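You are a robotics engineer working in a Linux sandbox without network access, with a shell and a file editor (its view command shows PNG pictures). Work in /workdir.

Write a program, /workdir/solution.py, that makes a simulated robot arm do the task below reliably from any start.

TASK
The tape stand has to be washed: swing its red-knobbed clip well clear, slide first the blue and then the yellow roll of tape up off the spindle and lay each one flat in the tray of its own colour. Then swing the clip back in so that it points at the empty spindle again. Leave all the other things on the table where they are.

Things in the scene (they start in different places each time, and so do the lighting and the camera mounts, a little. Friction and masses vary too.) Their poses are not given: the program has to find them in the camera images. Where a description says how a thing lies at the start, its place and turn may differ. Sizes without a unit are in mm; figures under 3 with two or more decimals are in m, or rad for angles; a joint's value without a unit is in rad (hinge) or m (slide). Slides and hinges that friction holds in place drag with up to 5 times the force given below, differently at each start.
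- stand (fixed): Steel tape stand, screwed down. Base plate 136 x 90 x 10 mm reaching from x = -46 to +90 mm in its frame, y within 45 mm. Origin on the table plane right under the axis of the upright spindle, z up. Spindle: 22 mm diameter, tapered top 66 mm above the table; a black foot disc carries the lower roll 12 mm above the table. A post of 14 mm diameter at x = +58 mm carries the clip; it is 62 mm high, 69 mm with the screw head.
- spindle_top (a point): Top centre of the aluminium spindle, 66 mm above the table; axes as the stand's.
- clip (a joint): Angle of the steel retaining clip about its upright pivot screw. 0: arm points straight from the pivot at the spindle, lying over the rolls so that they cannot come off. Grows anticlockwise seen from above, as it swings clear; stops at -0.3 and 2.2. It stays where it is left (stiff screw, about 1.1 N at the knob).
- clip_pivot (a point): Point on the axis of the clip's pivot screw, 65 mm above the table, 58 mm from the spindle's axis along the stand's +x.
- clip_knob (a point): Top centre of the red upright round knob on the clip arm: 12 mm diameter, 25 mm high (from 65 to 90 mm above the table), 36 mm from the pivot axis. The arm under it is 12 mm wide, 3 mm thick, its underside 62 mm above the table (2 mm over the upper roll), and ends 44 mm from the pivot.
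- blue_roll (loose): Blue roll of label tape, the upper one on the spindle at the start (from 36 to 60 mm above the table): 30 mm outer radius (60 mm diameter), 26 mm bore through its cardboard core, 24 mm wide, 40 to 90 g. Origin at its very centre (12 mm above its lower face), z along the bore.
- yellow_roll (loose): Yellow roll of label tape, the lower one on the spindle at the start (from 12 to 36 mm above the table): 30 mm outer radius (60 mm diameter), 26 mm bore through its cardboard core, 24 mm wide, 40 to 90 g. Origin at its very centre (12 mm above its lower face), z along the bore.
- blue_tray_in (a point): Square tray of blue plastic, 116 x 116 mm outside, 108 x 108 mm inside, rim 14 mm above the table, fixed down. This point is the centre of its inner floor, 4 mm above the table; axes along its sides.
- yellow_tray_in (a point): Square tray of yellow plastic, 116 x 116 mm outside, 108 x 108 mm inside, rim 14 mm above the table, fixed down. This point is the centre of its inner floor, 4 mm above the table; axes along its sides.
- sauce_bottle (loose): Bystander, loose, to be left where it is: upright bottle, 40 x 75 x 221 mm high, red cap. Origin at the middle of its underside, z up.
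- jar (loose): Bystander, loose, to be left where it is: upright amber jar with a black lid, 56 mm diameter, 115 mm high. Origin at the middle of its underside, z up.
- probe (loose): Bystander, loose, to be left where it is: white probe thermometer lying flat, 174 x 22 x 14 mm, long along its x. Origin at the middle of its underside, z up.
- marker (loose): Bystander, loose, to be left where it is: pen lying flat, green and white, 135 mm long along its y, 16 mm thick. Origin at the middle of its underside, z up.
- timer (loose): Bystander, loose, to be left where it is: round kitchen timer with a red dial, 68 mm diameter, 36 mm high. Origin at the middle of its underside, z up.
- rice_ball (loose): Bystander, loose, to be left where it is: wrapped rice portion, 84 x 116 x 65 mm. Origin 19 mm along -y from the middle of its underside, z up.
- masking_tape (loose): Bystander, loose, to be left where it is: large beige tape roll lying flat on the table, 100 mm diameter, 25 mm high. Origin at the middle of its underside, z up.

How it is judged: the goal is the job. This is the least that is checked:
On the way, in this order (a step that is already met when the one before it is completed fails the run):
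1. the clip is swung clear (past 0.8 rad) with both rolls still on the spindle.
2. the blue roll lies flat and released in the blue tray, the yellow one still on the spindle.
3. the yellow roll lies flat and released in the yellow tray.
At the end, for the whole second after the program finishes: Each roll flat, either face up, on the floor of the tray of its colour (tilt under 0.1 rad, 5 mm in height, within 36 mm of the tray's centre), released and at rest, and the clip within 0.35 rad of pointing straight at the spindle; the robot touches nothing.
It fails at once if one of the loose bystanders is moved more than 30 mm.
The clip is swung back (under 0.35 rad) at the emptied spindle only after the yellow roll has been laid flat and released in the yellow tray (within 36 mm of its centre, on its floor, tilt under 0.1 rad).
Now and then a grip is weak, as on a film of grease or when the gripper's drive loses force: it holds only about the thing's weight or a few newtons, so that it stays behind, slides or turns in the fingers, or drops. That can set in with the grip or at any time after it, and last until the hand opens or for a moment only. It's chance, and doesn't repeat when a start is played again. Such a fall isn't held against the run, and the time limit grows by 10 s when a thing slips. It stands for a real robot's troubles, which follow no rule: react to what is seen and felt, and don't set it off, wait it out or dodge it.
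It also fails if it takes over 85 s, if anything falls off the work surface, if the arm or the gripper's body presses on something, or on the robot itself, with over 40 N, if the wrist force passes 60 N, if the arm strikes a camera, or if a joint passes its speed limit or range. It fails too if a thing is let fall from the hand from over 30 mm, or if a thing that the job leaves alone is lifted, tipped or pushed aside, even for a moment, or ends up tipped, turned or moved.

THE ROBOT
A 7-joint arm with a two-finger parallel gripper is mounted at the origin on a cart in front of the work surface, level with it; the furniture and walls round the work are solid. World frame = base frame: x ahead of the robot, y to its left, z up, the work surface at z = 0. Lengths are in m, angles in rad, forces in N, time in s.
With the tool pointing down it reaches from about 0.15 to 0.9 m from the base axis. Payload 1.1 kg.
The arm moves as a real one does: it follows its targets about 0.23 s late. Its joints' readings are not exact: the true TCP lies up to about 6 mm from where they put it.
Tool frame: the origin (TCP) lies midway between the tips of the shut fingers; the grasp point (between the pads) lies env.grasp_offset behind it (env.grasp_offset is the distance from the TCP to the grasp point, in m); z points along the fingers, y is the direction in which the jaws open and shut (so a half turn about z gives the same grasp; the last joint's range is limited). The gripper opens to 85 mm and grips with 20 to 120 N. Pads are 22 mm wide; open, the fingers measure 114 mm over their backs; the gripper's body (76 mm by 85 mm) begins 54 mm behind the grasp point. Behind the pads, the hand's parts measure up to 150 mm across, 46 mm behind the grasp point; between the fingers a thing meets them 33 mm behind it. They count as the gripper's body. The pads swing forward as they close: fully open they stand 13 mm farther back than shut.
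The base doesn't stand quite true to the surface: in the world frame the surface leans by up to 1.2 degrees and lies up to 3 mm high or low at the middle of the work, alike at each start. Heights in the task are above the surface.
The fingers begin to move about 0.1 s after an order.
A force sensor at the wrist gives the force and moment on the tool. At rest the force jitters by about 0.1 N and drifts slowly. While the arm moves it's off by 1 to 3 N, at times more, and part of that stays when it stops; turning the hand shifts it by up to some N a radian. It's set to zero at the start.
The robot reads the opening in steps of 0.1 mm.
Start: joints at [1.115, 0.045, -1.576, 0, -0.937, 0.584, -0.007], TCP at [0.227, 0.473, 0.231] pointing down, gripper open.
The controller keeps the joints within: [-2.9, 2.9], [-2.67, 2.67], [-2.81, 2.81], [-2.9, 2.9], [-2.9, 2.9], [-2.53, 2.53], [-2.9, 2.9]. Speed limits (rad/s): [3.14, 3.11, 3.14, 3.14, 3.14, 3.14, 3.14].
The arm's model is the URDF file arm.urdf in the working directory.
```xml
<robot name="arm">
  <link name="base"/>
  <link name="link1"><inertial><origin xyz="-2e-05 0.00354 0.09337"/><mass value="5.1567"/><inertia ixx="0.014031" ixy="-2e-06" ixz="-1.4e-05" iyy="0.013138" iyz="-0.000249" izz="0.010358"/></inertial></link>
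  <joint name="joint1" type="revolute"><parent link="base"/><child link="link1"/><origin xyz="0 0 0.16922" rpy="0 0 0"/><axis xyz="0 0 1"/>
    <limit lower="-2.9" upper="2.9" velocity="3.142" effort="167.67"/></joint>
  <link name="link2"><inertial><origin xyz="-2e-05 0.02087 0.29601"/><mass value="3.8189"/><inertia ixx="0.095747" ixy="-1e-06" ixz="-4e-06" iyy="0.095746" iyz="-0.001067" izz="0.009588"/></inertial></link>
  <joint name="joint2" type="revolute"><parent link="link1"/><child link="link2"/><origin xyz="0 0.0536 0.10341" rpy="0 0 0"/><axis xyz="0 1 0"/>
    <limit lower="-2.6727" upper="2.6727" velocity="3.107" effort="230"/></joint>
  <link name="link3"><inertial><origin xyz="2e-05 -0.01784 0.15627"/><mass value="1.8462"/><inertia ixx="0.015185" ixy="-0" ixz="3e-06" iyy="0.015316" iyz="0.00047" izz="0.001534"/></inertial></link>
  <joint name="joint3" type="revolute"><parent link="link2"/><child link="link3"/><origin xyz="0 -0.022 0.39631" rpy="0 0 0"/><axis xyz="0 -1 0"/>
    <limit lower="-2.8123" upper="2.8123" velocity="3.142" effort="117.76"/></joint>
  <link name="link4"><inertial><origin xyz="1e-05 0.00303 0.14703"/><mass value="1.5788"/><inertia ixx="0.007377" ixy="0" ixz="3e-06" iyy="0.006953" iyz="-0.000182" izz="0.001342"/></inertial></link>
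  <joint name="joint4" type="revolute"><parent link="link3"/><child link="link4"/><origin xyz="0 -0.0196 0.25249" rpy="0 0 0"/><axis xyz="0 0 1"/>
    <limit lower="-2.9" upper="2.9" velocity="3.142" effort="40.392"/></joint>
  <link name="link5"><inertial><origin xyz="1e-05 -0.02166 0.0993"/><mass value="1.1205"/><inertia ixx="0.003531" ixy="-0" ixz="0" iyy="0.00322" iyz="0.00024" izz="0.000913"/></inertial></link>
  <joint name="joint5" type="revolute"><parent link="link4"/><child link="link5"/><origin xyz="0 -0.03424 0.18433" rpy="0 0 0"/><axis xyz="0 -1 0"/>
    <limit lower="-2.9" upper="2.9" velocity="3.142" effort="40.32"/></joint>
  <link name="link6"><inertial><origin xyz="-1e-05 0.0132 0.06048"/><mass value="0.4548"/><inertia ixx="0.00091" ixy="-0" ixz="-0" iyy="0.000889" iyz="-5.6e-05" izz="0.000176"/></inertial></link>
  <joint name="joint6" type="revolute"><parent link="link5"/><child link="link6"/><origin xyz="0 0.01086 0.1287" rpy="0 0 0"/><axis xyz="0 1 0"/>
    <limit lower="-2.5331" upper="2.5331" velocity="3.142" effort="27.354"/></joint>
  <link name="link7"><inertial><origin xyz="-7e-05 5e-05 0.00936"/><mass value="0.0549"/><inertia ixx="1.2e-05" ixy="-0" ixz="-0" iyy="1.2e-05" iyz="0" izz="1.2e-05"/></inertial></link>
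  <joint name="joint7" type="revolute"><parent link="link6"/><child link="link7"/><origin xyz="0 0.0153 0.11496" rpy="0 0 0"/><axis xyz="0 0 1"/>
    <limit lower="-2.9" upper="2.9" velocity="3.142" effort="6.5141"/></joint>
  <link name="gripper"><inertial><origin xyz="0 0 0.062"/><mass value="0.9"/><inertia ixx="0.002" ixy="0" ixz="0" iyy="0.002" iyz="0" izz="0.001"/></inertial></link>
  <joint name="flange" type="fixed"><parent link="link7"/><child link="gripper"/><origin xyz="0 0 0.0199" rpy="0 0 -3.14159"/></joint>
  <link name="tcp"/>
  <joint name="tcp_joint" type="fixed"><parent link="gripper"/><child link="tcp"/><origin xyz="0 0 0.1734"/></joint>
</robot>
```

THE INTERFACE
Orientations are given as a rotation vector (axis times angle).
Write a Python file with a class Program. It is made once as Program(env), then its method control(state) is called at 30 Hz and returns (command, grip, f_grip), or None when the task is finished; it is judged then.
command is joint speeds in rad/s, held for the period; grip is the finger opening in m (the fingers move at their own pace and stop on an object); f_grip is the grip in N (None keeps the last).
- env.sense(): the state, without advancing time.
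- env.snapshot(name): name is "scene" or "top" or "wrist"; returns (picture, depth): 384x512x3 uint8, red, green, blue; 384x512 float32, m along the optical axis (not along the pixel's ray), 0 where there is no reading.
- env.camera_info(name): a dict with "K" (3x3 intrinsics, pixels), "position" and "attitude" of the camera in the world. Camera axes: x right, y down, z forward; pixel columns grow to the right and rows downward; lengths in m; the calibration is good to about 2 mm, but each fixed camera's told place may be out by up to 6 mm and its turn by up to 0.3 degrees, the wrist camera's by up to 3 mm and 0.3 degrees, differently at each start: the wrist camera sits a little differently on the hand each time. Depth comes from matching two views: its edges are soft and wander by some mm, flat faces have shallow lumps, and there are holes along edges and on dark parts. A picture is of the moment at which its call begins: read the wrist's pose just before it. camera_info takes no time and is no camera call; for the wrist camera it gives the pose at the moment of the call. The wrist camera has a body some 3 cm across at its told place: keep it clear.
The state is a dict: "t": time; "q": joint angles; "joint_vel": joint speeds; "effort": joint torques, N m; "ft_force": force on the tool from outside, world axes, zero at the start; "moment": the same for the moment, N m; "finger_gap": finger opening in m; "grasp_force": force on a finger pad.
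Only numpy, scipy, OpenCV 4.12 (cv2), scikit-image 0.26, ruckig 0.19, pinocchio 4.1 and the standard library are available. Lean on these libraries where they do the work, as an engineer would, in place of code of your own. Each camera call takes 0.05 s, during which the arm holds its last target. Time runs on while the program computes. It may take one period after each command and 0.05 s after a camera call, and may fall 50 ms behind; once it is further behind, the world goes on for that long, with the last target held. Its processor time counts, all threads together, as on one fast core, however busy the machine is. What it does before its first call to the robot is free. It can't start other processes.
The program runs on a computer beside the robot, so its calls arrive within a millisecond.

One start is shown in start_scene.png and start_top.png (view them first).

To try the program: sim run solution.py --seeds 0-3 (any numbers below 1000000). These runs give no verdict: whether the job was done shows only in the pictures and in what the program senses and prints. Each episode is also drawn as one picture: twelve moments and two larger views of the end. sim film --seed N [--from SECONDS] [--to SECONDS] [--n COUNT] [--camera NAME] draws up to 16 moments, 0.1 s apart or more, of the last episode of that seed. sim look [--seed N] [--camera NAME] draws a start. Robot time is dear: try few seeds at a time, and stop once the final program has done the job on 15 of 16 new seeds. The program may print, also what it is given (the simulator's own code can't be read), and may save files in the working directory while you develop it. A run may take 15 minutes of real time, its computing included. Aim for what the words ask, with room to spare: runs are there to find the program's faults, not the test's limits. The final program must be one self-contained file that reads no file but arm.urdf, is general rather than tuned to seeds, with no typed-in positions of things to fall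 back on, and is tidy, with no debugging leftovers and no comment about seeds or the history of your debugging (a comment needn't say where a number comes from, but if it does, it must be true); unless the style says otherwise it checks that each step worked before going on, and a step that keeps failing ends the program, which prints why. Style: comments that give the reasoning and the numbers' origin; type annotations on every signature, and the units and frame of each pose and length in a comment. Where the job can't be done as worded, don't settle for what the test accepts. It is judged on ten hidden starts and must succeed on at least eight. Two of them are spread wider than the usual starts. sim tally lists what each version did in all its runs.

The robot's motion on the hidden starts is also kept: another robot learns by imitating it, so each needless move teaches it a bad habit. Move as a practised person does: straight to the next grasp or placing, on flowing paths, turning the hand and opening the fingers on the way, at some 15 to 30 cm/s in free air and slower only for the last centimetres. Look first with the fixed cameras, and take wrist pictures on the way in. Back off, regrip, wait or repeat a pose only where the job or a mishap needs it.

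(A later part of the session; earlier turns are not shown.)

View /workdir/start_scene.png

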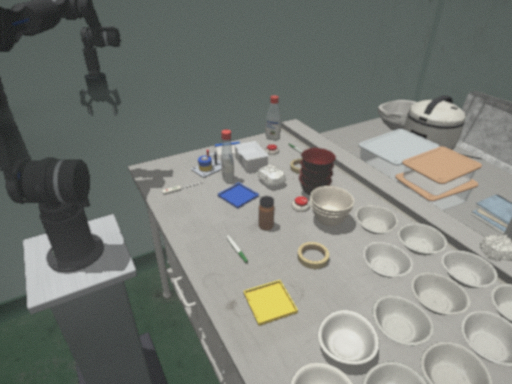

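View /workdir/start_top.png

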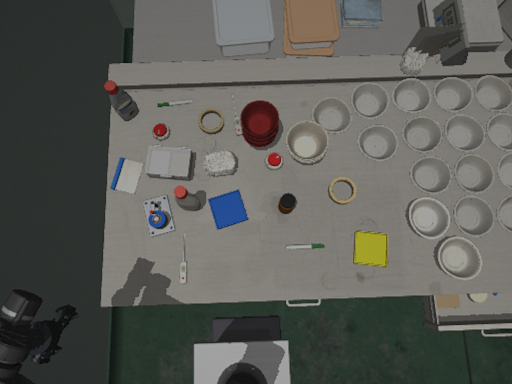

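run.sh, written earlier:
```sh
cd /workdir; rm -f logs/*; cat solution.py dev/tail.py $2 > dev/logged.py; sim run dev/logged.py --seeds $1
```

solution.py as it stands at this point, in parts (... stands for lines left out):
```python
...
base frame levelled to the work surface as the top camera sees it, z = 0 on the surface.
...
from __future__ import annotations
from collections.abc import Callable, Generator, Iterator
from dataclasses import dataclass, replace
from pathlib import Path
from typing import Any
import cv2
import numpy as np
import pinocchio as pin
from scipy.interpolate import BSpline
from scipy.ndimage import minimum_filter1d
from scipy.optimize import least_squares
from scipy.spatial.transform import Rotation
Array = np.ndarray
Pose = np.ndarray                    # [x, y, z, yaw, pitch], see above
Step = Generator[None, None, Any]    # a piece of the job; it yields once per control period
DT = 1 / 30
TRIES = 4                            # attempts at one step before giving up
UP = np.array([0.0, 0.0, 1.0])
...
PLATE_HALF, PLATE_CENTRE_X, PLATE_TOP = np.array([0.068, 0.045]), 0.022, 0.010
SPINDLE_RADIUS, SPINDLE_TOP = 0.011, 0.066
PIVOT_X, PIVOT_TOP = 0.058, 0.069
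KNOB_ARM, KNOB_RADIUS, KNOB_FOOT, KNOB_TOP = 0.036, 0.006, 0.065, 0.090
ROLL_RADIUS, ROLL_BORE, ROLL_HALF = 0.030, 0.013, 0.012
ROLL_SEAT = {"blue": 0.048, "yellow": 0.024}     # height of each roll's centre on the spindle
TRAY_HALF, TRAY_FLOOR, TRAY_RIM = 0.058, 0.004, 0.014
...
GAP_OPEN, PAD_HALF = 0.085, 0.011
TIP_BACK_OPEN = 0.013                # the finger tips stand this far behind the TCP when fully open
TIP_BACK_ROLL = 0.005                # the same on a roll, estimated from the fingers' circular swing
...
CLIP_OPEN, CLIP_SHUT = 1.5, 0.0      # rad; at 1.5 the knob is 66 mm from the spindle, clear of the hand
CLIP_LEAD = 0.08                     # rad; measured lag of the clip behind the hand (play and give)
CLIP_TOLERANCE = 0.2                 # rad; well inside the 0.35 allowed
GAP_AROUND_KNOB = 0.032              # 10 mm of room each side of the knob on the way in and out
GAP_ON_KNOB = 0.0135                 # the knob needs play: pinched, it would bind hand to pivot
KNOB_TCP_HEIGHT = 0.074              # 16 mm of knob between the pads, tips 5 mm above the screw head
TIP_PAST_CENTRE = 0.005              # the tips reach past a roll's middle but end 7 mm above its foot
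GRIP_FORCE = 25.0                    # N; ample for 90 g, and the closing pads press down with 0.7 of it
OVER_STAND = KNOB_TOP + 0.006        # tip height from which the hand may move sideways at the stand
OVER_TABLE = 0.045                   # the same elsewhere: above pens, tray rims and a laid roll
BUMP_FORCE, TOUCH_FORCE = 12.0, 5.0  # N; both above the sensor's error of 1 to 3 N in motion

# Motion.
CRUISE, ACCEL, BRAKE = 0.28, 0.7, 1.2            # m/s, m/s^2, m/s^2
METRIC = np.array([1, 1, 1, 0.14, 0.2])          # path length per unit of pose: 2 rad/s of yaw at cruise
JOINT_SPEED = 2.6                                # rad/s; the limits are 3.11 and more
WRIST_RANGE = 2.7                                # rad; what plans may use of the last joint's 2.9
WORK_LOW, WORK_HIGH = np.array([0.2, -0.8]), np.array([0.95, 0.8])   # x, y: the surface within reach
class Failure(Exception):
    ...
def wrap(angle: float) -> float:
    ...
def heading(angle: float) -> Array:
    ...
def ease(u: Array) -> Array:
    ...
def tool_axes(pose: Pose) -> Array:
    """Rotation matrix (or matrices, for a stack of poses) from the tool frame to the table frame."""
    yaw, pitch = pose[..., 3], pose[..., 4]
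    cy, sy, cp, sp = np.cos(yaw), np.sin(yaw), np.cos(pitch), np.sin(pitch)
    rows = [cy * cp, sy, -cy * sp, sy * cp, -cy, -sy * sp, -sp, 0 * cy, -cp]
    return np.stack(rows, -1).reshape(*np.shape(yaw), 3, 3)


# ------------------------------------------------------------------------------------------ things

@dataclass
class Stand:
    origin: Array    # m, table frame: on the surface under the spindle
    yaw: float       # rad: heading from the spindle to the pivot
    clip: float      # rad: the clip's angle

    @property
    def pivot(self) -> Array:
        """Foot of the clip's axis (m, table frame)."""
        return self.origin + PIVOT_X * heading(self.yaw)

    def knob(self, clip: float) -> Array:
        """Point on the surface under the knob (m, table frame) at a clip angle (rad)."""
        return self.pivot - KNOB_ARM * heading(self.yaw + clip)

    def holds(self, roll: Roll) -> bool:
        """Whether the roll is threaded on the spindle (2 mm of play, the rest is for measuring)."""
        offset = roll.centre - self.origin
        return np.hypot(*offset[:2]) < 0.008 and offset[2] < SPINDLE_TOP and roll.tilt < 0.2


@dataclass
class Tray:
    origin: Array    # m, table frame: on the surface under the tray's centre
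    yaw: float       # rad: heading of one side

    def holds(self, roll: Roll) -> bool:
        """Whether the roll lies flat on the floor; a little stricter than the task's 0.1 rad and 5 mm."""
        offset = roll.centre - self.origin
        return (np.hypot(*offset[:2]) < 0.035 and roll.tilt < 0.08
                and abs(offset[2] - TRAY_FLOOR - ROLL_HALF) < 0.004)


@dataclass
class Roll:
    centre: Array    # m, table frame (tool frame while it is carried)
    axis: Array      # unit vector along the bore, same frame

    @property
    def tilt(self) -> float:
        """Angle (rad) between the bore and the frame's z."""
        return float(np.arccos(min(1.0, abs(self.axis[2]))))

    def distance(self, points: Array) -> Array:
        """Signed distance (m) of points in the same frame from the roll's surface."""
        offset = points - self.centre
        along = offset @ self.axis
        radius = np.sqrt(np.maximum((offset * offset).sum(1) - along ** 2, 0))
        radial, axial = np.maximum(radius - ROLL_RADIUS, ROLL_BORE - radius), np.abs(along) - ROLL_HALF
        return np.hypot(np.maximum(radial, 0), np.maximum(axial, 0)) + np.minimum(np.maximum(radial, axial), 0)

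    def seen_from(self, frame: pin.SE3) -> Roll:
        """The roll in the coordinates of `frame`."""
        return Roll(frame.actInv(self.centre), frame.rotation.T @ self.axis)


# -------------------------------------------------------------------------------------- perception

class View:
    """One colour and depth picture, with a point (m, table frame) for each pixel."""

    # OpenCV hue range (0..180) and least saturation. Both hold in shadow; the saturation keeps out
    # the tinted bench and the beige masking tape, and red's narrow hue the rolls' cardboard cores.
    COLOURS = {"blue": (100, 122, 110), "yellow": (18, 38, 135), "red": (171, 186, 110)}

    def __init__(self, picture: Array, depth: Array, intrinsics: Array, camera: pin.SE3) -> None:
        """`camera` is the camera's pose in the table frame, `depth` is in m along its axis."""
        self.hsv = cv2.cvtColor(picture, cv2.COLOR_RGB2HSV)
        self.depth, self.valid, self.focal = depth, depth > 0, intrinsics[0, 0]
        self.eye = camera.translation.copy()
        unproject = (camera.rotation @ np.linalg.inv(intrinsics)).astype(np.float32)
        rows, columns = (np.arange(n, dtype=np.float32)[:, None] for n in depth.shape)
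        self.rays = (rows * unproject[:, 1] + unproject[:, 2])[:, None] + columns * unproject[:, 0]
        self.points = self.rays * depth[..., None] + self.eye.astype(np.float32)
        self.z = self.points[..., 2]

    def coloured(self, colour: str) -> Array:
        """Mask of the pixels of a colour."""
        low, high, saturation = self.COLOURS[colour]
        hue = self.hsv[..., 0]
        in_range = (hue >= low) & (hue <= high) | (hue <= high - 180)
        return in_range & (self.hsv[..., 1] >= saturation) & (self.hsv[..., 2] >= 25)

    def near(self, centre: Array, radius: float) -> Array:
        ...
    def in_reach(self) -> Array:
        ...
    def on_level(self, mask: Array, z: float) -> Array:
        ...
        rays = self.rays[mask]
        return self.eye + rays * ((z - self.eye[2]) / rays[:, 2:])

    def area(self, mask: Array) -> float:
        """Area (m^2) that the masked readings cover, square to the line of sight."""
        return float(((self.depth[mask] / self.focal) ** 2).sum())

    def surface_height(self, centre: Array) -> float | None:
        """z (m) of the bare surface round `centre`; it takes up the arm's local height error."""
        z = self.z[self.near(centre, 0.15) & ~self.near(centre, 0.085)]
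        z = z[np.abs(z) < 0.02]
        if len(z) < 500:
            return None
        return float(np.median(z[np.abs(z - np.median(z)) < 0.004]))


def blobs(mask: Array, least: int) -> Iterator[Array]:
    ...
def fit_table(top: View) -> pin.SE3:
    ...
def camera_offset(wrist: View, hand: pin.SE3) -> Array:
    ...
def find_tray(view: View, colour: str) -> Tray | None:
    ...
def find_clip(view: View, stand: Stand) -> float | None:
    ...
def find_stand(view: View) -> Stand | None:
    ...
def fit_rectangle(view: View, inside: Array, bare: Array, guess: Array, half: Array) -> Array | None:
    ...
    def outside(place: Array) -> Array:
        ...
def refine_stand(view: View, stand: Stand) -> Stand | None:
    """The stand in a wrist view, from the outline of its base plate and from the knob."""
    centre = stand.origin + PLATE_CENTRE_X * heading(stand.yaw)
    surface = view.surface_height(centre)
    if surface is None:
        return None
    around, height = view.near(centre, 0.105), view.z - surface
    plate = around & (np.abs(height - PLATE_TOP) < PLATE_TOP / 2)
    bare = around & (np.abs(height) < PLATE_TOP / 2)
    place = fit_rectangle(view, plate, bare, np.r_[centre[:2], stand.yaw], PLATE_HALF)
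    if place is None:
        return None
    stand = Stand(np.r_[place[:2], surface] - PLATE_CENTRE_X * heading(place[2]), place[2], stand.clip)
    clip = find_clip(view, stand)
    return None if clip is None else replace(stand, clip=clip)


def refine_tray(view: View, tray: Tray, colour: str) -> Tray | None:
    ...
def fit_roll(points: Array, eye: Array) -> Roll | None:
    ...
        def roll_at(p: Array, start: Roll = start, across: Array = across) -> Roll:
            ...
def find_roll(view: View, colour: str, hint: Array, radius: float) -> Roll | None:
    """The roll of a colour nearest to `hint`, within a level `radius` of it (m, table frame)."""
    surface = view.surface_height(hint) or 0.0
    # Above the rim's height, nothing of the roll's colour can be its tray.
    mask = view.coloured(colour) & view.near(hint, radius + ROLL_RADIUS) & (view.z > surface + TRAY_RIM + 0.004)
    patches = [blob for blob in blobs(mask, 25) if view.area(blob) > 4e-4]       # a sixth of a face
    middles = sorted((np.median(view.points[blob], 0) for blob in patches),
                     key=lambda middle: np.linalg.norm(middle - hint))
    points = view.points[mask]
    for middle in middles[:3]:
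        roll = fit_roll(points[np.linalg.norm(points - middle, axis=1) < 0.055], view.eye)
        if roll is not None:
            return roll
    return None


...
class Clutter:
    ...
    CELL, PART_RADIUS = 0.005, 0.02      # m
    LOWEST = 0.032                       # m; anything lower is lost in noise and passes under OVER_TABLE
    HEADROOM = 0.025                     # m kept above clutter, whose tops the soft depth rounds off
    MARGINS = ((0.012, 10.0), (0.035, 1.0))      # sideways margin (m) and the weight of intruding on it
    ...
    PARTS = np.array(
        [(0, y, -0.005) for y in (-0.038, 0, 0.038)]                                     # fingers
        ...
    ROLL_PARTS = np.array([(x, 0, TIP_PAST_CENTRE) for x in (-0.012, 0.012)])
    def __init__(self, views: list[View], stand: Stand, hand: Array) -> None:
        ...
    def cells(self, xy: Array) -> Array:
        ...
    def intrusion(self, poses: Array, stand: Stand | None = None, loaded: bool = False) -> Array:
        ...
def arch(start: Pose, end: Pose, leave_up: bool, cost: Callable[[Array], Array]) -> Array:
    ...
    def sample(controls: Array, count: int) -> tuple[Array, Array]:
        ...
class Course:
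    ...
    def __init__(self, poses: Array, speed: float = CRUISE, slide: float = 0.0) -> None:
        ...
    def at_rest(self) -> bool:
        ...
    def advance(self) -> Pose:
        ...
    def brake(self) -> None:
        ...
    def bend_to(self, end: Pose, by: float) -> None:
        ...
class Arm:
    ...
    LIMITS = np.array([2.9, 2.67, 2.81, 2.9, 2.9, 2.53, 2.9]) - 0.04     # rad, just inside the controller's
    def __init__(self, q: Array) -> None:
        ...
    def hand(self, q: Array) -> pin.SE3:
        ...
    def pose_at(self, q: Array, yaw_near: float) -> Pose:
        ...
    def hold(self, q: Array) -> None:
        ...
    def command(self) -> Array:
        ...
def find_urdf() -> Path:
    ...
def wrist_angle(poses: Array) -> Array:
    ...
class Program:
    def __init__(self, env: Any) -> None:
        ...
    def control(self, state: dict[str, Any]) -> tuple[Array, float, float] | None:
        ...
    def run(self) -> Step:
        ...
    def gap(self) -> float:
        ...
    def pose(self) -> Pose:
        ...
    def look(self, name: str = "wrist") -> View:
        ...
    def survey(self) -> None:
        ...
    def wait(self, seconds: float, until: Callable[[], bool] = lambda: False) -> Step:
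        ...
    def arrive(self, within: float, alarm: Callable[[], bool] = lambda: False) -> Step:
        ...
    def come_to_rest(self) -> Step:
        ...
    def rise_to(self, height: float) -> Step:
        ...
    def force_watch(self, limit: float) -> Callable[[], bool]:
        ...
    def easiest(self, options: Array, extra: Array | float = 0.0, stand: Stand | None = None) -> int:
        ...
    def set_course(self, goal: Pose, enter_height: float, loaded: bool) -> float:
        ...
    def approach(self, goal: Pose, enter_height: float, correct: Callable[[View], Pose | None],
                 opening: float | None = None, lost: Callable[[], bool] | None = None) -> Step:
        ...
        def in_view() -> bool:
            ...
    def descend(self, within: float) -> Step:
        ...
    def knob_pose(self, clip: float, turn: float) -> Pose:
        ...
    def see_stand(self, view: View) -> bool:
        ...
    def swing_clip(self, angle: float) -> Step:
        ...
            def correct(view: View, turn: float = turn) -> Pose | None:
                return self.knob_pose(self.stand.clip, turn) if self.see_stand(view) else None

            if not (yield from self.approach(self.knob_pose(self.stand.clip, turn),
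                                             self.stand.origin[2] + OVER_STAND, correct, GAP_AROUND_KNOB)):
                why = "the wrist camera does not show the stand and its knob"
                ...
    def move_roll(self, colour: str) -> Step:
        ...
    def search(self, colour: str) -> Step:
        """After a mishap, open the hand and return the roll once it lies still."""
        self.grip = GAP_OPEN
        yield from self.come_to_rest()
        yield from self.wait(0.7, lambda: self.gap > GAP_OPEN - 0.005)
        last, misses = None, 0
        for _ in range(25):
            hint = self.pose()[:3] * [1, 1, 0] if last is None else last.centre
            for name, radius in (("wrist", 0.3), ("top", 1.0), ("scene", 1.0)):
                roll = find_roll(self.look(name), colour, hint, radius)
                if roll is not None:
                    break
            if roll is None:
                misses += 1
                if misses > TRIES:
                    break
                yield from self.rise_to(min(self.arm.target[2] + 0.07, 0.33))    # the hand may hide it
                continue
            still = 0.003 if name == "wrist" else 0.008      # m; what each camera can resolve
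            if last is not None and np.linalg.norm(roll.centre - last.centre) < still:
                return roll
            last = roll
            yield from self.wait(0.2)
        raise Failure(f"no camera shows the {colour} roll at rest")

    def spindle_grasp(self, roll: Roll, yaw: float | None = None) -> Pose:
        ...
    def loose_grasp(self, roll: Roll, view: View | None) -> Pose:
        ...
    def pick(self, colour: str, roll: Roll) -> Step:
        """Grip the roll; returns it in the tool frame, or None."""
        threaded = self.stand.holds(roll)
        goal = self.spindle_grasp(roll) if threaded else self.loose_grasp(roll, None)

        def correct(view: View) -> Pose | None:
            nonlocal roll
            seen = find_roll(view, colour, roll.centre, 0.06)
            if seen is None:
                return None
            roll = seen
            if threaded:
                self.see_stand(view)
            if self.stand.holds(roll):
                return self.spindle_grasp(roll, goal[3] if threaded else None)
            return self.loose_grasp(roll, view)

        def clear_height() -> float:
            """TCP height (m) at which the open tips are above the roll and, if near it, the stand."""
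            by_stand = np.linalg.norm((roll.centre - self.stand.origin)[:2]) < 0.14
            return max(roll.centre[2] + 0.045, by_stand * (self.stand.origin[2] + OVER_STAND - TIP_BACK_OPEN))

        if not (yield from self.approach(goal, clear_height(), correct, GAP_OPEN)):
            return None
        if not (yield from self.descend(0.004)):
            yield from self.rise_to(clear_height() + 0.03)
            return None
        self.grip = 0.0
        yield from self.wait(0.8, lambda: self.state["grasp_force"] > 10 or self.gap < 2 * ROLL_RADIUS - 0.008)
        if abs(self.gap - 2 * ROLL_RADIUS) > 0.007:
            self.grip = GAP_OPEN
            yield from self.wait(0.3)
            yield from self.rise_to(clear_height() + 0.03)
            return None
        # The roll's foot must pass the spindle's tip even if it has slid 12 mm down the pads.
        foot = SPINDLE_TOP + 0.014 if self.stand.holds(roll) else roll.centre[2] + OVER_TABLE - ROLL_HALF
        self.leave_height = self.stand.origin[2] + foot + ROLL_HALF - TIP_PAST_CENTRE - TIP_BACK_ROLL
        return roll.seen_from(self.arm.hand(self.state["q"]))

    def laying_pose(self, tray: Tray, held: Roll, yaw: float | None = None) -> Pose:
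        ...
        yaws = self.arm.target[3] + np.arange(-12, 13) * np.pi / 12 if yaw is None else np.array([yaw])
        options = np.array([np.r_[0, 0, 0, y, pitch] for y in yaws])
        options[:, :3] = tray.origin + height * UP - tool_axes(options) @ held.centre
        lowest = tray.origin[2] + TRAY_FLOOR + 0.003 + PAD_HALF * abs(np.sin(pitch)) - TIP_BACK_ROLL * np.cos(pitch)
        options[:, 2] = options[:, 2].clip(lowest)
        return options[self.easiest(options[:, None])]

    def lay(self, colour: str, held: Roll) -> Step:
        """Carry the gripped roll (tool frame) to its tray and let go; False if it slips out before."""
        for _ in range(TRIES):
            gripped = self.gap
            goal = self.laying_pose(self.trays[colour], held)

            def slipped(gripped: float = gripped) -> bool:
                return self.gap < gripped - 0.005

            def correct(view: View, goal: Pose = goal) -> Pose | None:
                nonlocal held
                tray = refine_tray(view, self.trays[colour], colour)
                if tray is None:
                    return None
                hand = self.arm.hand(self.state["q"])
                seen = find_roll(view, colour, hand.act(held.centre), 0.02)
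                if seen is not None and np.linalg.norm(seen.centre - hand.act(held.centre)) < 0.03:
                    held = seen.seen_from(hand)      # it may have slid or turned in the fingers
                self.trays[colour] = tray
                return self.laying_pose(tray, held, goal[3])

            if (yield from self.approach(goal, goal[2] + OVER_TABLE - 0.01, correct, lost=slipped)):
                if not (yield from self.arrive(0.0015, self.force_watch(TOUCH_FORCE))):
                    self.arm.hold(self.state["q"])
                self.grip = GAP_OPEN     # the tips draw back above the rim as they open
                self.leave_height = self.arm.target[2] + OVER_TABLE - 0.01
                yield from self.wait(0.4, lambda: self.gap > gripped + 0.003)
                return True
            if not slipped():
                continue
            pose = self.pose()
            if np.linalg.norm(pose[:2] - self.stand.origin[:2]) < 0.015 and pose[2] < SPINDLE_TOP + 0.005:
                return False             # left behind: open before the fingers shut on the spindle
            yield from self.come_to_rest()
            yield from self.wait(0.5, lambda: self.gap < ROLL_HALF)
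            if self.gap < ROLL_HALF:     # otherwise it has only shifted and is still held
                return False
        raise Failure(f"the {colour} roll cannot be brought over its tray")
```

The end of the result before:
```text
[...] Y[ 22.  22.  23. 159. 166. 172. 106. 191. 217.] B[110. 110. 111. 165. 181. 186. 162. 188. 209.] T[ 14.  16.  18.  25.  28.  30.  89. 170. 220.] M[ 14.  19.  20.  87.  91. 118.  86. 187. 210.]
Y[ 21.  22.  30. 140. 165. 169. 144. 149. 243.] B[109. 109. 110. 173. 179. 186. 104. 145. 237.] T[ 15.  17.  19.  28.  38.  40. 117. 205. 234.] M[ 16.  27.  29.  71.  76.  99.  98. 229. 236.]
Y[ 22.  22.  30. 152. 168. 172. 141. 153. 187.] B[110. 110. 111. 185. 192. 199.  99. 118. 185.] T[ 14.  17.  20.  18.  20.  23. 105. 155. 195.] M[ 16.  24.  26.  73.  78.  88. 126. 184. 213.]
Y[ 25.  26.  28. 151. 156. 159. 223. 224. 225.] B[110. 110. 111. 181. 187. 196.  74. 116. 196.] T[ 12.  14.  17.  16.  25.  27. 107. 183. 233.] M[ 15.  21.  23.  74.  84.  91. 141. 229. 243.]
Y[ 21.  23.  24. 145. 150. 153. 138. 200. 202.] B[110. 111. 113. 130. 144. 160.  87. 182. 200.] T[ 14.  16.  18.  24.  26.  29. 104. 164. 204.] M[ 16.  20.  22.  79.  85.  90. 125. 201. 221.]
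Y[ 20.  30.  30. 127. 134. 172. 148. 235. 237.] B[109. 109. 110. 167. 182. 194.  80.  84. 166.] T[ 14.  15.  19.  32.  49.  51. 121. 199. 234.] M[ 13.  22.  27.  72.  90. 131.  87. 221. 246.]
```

```bash
cd /workdir; python - <<'E'
s=open('solution.py').read()
def rep(a,b):
    global s
    assert s.count(a)==1,(a,s.count(a))
    s=s.replace(a,b)
rep("""    # OpenCV hue range (0..180) and least saturation. Both hold in shadow; the saturation keeps out
    # the tinted bench and the beige masking tape, and red's narrow hue the rolls' cardboard cores.
    COLOURS = {"blue": (100, 122, 110), "yellow": (18, 38, 135), "red": (171, 186, 110)}
""","""    # OpenCV hue range (0..180) and least saturation, which lies between the measured values of the
    # bench (up to 50) and of the things in glare (from 118). Red's narrow hue keeps out cardboard.
    COLOURS = {"blue": (100, 122, 90), "yellow": (17, 38, 90), "red": (171, 186, 100)}
""")
rep("(self.hsv[..., 2] >= 25)","(self.hsv[..., 2] >= 32)")
rep("""        self.eye = camera.translation.copy()
        unproject = (camera.rotation @ np.linalg.inv(intrinsics)).astype(np.float32)
""","""        self.eye, self.project = camera.translation.copy(), intrinsics @ camera.rotation.T
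        unproject = np.linalg.inv(self.project).astype(np.float32)
""")
rep("""    def surface_height(""","""    def sees_through(self, points: Array) -> Array:
        \"\"\"For each point (m, table frame), whether the camera reads something well behind it.\"\"\"
        u, v, depth = self.project @ (points - self.eye).T
        rows = np.rint(v / depth).astype(int).clip(0, self.depth.shape[0] - 1)
        columns = np.rint(u / depth).astype(int).clip(0, self.depth.shape[1] - 1)
        return self.depth[rows, columns] > depth + 0.004

    def surface_height(""")
rep("""    def seen_from(""","""    def midline(self) -> Array:
        \"\"\"Sixteen points (m) round the middle of the tape, deep inside the roll.\"\"\"
        angles, across = np.arange(16) * np.pi / 8, np.linalg.svd(self.axis[None])[2][1:]
        return self.centre + (ROLL_RADIUS + ROLL_BORE) / 2 * np.c_[np.cos(angles), np.sin(angles)] @ across

    def seen_from(""")
rep("""        if roll is not None:
            return roll
    return None
""","""        # A piece of some other thing, such as the masking tape, fits only a roll that is partly air.
        if roll is not None and view.sees_through(roll.midline()).sum() <= 2:
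            return roll
    return None
""")
rep("""    mask = view.coloured(colour) & view.near(hint, radius + ROLL_RADIUS) & (view.z > surface + TRAY_RIM + 0.004)
""","""    mask = view.coloured(colour) & (view.z > surface + TRAY_RIM + 0.004)
    mask &= view.near(hint, radius + ROLL_RADIUS) & view.in_reach()
""")
rep("""    return None if clip is None else replace(stand, clip=clip)
""","""    return stand if clip is None else replace(stand, clip=clip)      # a finger may hide the knob
""")
rep("does not show the stand and its knob","does not show the stand")
rep("""        if not (yield from self.approach(goal, clear_height(), correct, GAP_OPEN)):""","""        if not threaded:
            self.leave_height = max(self.leave_height, clear_height())
        if not (yield from self.approach(goal, clear_height(), correct, GAP_OPEN)):""")
rep("""        # The roll's foot must pass the spindle's tip even if it has slid 12 mm down the pads.
        foot = SPINDLE_TOP + 0.014 if self.stand.holds(roll) else roll.centre[2] + OVER_TABLE - ROLL_HALF
        self.leave_height = self.stand.origin[2] + foot + ROLL_HALF - TIP_PAST_CENTRE - TIP_BACK_ROLL
""","""        lift = OVER_TABLE
        if self.stand.holds(roll):       # its foot must pass the tip even if it slides 14 mm down the pads
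            lift = self.stand.origin[2] + SPINDLE_TOP + 0.016 - (roll.centre[2] - ROLL_HALF)
        self.leave_height = self.arm.target[2] + lift
""")
rep("""                if not (yield from self.arrive(0.0015, self.force_watch(TOUCH_FORCE))):
                    self.arm.hold(self.state["q"])
                self.grip = GAP_OPEN     # the tips draw back above the rim as they open
                self.leave_height = self.arm.target[2] + OVER_TABLE - 0.01
                yield from self.wait(0.4, lambda: self.gap > gripped + 0.003)
                return True
""","""                yield from self.set_down()
                return True
""")
rep("""    def lay(self""","""    def set_down(self) -> Step:
        \"\"\"Finish the way down until the roll is at the floor or is felt to touch, and let go.\"\"\"
        floor, tare = self.arm.course.poses[-1, 2], self.state["ft_force"][2]

        def touches() -> bool:
            \"\"\"Higher than 20 mm only a firm push counts: noise must not make the hand let go there.\"\"\"
            limit = TOUCH_FORCE if self.pose()[2] < floor + 0.02 else BUMP_FORCE
            return self.state["ft_force"][2] - tare > limit

        if not (yield from self.arrive(0.0015, touches)):
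            self.arm.hold(self.state["q"])
        gripped = self.gap
        self.grip = GAP_OPEN             # the tips draw back above the rim as they open
        self.leave_height = self.arm.target[2] + TRAY_ENTRY
        yield from self.wait(0.4, lambda: self.gap > gripped + 0.003)

    def lay(self""")
rep("goal[2] + OVER_TABLE - 0.01","goal[2] + TRAY_ENTRY")
rep("""BUMP_FORCE, TOUCH""","""TRAY_ENTRY = 0.035                   # upright way into and out of a tray: from OVER_TABLE to the tips' 10 mm
BUMP_FORCE, TOUCH""")
open('solution.py','w').write(s)
E
cat > dev/drop.py <<'E'

_Q = Program
class Program(_Q):
    """dev: opens the fingers for a moment at a random place on each roll's first carry"""
    rng=np.random.default_rng(); done=set(); t0=None; col=None
    def lay(s,colour,held):
        if colour not in s.done:
            s.done=s.done|{colour}; s.col=colour
            D=np.linalg.norm((s.trays[colour].origin-s.stand.origin)[:2])
            s.at=s.rng.choice([D-0.012,D-0.04,s.rng.uniform(.1,D-.05),s.rng.uniform(.1,D-.05),0.10,0.08])
        return (yield from super().lay(colour,held))
    def search(s,c):
        r=yield from super().search(c); print(f"{s.state['t']:.1f} found",r.centre.round(3),round(r.tilt,2)); return r
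    def fault(s,st,r):
        if s.col and np.linalg.norm(s.pose()[:2]-s.trays[s.col].origin[:2])<s.at:
            s.t0=st['t']; print(f"{st['t']:.1f} DROP",s.pose().round(3),round(s.at,3)); s.col=None
        if s.t0 and st['t']<s.t0+.2: return r[0],0.068,r[2]
        return r
E
bash dev/run.sh 10-15 dev/drop.py
```

```text
seed 10: ran (38.38 s)
  peaks (forces smoothed over 0.04 s; joint_speed as a share of its limit): {'wrist_N': 18.12, 'joint_speed': 0.55}
  printed:
    9.7 DROP [ 0.505 -0.314  0.114 -0.135 -0.006] 0.54
    10.7 s: blue roll: it slipped from the fingers.
    11.6 found [ 0.536 -0.242 -0.   ] 0.0
    16.5 lay held [-1.7 -0.2 -8.2] 0.002 [ 0.583  0.216 -0.006  0.115 -0.   ]
    24.0 DROP [ 0.602 -0.165  0.166 -0.135 -0.004] 0.129
    24.2 lay held [-0.5 -0.8 -8.4] 0.007 [ 0.662 -0.056 -0.006 -0.136 -0.   ]
    25.0 s: yellow roll: it slipped from the fingers.
    25.9 found [ 0.649 -0.017  0.008] 0.21
    28.8 lay held [ 0.3  0.1 -6.9] 0.05 [ 0.66  -0.055 -0.005 -1.453 -0.   ]
    Done at 37.1 s: both rolls in their trays, clip at 0.02 rad.
seed 11: ran (41.93 s)
  peaks (forces smoothed over 0.04 s; joint_speed as a share of its limit): {'wrist_N': 19.99, 'joint_speed': 0.57}
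  printed:
    9.6 DROP [ 0.474 -0.321  0.113 -0.137 -0.001] 0.144
    9.8 lay held [-1.7 -0.3  2.5] 0.005 [ 0.516 -0.473  0.014 -0.139  0.   ]
    10.6 s: blue roll: it slipped from the fingers.
    11.6 found [ 0.444 -0.346  0.028] 1.32
    16.6 lay held [-3.1  0.1 -9.6] 0.957 [ 0.51  -0.466  0.009 -0.226  0.7  ]
    18.1 s: blue roll: it does not lie flat in its tray.
    18.5 found [ 0.516 -0.469  0.014] 0.35
    22.0 lay held [-1.2  0.3 -2.3] 0.004 [ 0.516 -0.464  0.008 -0.57   0.   ]
    27.2 DROP [ 0.431 -0.091  0.122 -0.592 -0.006] 0.356
    28.3 s: yellow roll: it slipped from the fingers.
    29.2 found [ 0.435 -0.037  0.009] 0.0
    33.3 lay held [ 0.1  0.  -8.1] 0.004 [ 0.393  0.262  0.005 -1.079  0.   ]
    Done at 40.6 s: both rolls in their trays, clip at 0.01 rad.
seed 12: ran (38.9 s)
  peaks (forces smoothed over 0.04 s; joint_speed as a share of its limit): {'wrist_N': 18.67, 'joint_speed': 0.58}
  printed:
    9.5 DROP [ 0.564 -0.318  0.109  0.12  -0.007] 0.648
    10.5 s: blue roll: it slipped from the fingers.
    11.4 found [ 0.538 -0.219  0.012] 0.0
    15.9 lay held [-1.  -0.  -8.3] 0.004 [ 0.387  0.303  0.007 -0.172 -0.   ]
    22.9 DROP [ 0.552 -0.262  0.128 -0.187 -0.005] 0.391
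    23.8 s: yellow roll: it slipped from the fingers.
    24.7 found [ 0.583 -0.151  0.012] 0.01
    29.6 lay held [ 1.8  0.2 -7.9] 0.01 [ 0.471  0.109  0.008 -2.328  0.   ]
    Done at 37.6 s: both rolls in their trays, clip at 0.09 rad.
seed 13: ran (32.68 s)
  peaks (forces smoothed over 0.04 s; joint_speed as a share of its limit): {'wrist_N': 54.82, 'joint_speed': 0.54}
  printed:
    11.6 DROP [ 0.52   0.181  0.131  0.014 -0.005] 0.1
    11.6 lay held [-1.9 -0.1 -8.8] 0.007 [ 0.577  0.261 -0.001  0.013 -0.   ]
    17.9 DROP [ 0.407 -0.353  0.103  0.018 -0.003] 0.459
    18.8 s: yellow roll: it slipped from the fingers.
    19.7 found [ 0.385 -0.256  0.005] 0.01
    23.9 lay held [-0.9  0.2 -8.8] 0.004 [ 0.663  0.026 -0.002  0.858 -0.   ]
    Done at 31.4 s: both rolls in their trays, clip at 0.05 rad.
seed 14: ran (40.0 s)
  peaks (forces smoothed over 0.04 s; joint_speed as a share of its limit): {'wrist_N': 20.21, 'joint_speed': 0.54}
  printed:
    7.5 DROP [ 0.462  0.321  0.11   1.351 -0.006] 0.778
    8.4 s: blue roll: it slipped from the fingers.
    9.6 found [0.428 0.203 0.015] 0.01
    14.6 lay held [-2.4  0.1 -8.1] 0.003 [ 0.531 -0.457  0.008  1.274  0.   ]
    21.2 s: yellow roll: it slipped from the fingers.
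    21.9 found [0.46  0.334 0.026] 0.0
    24.8 DROP [0.486 0.208 0.164 1.204 0.   ] 0.239
    25.8 s: yellow roll: it slipped from the fingers.
    26.7 found [0.536 0.246 0.014] 0.01
    31.2 lay held [ 0.9 -0.  -7.8] 0.005 [0.68  0.067 0.01  1.22  0.   ]
    Done at 38.7 s: both rolls in their trays, clip at 0.07 rad.
seed 15: ran (34.63 s)
  peaks (forces smoothed over 0.04 s; joint_speed as a share of its limit): {'wrist_N': 19.61, 'joint_speed': 0.57}
  printed:
    8.8 DROP [ 0.605  0.078  0.123  0.021 -0.006] 0.441
    9.7 s: blue roll: it slipped from the fingers.
    10.6 found [0.58  0.001 0.01 ] 0.01
    14.7 lay held [-1.5  0.3 -7.6] 0.006 [ 0.385 -0.31   0.006 -0.09  -0.   ]
    20.8 DROP [ 0.605  0.112  0.121 -0.086 -0.006] 0.239
    21.8 s: yellow roll: it slipped from the fingers.
    22.7 found [0.532 0.102 0.009] 0.01
    26.2 lay held [ 0.2 -0.  -7.9] 0.008 [ 0.422  0.264  0.005  0.786 -0.   ]
    Done at 33.3 s: both rolls in their trays, clip at 0.05 rad.
seed 10 drawn, picture: /workdir/pics/film_36_10.png
seed 11 drawn, picture: /workdir/pics/film_36_11.png
seed 12 drawn, picture: /workdir/pics/film_36_12.png
seed 13 drawn, picture: /workdir/pics/film_36_13.png
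seed 14 drawn, picture: /workdir/pics/film_36_14.png
seed 15 drawn, picture: /workdir/pics/film_36_15.png
6 run
```

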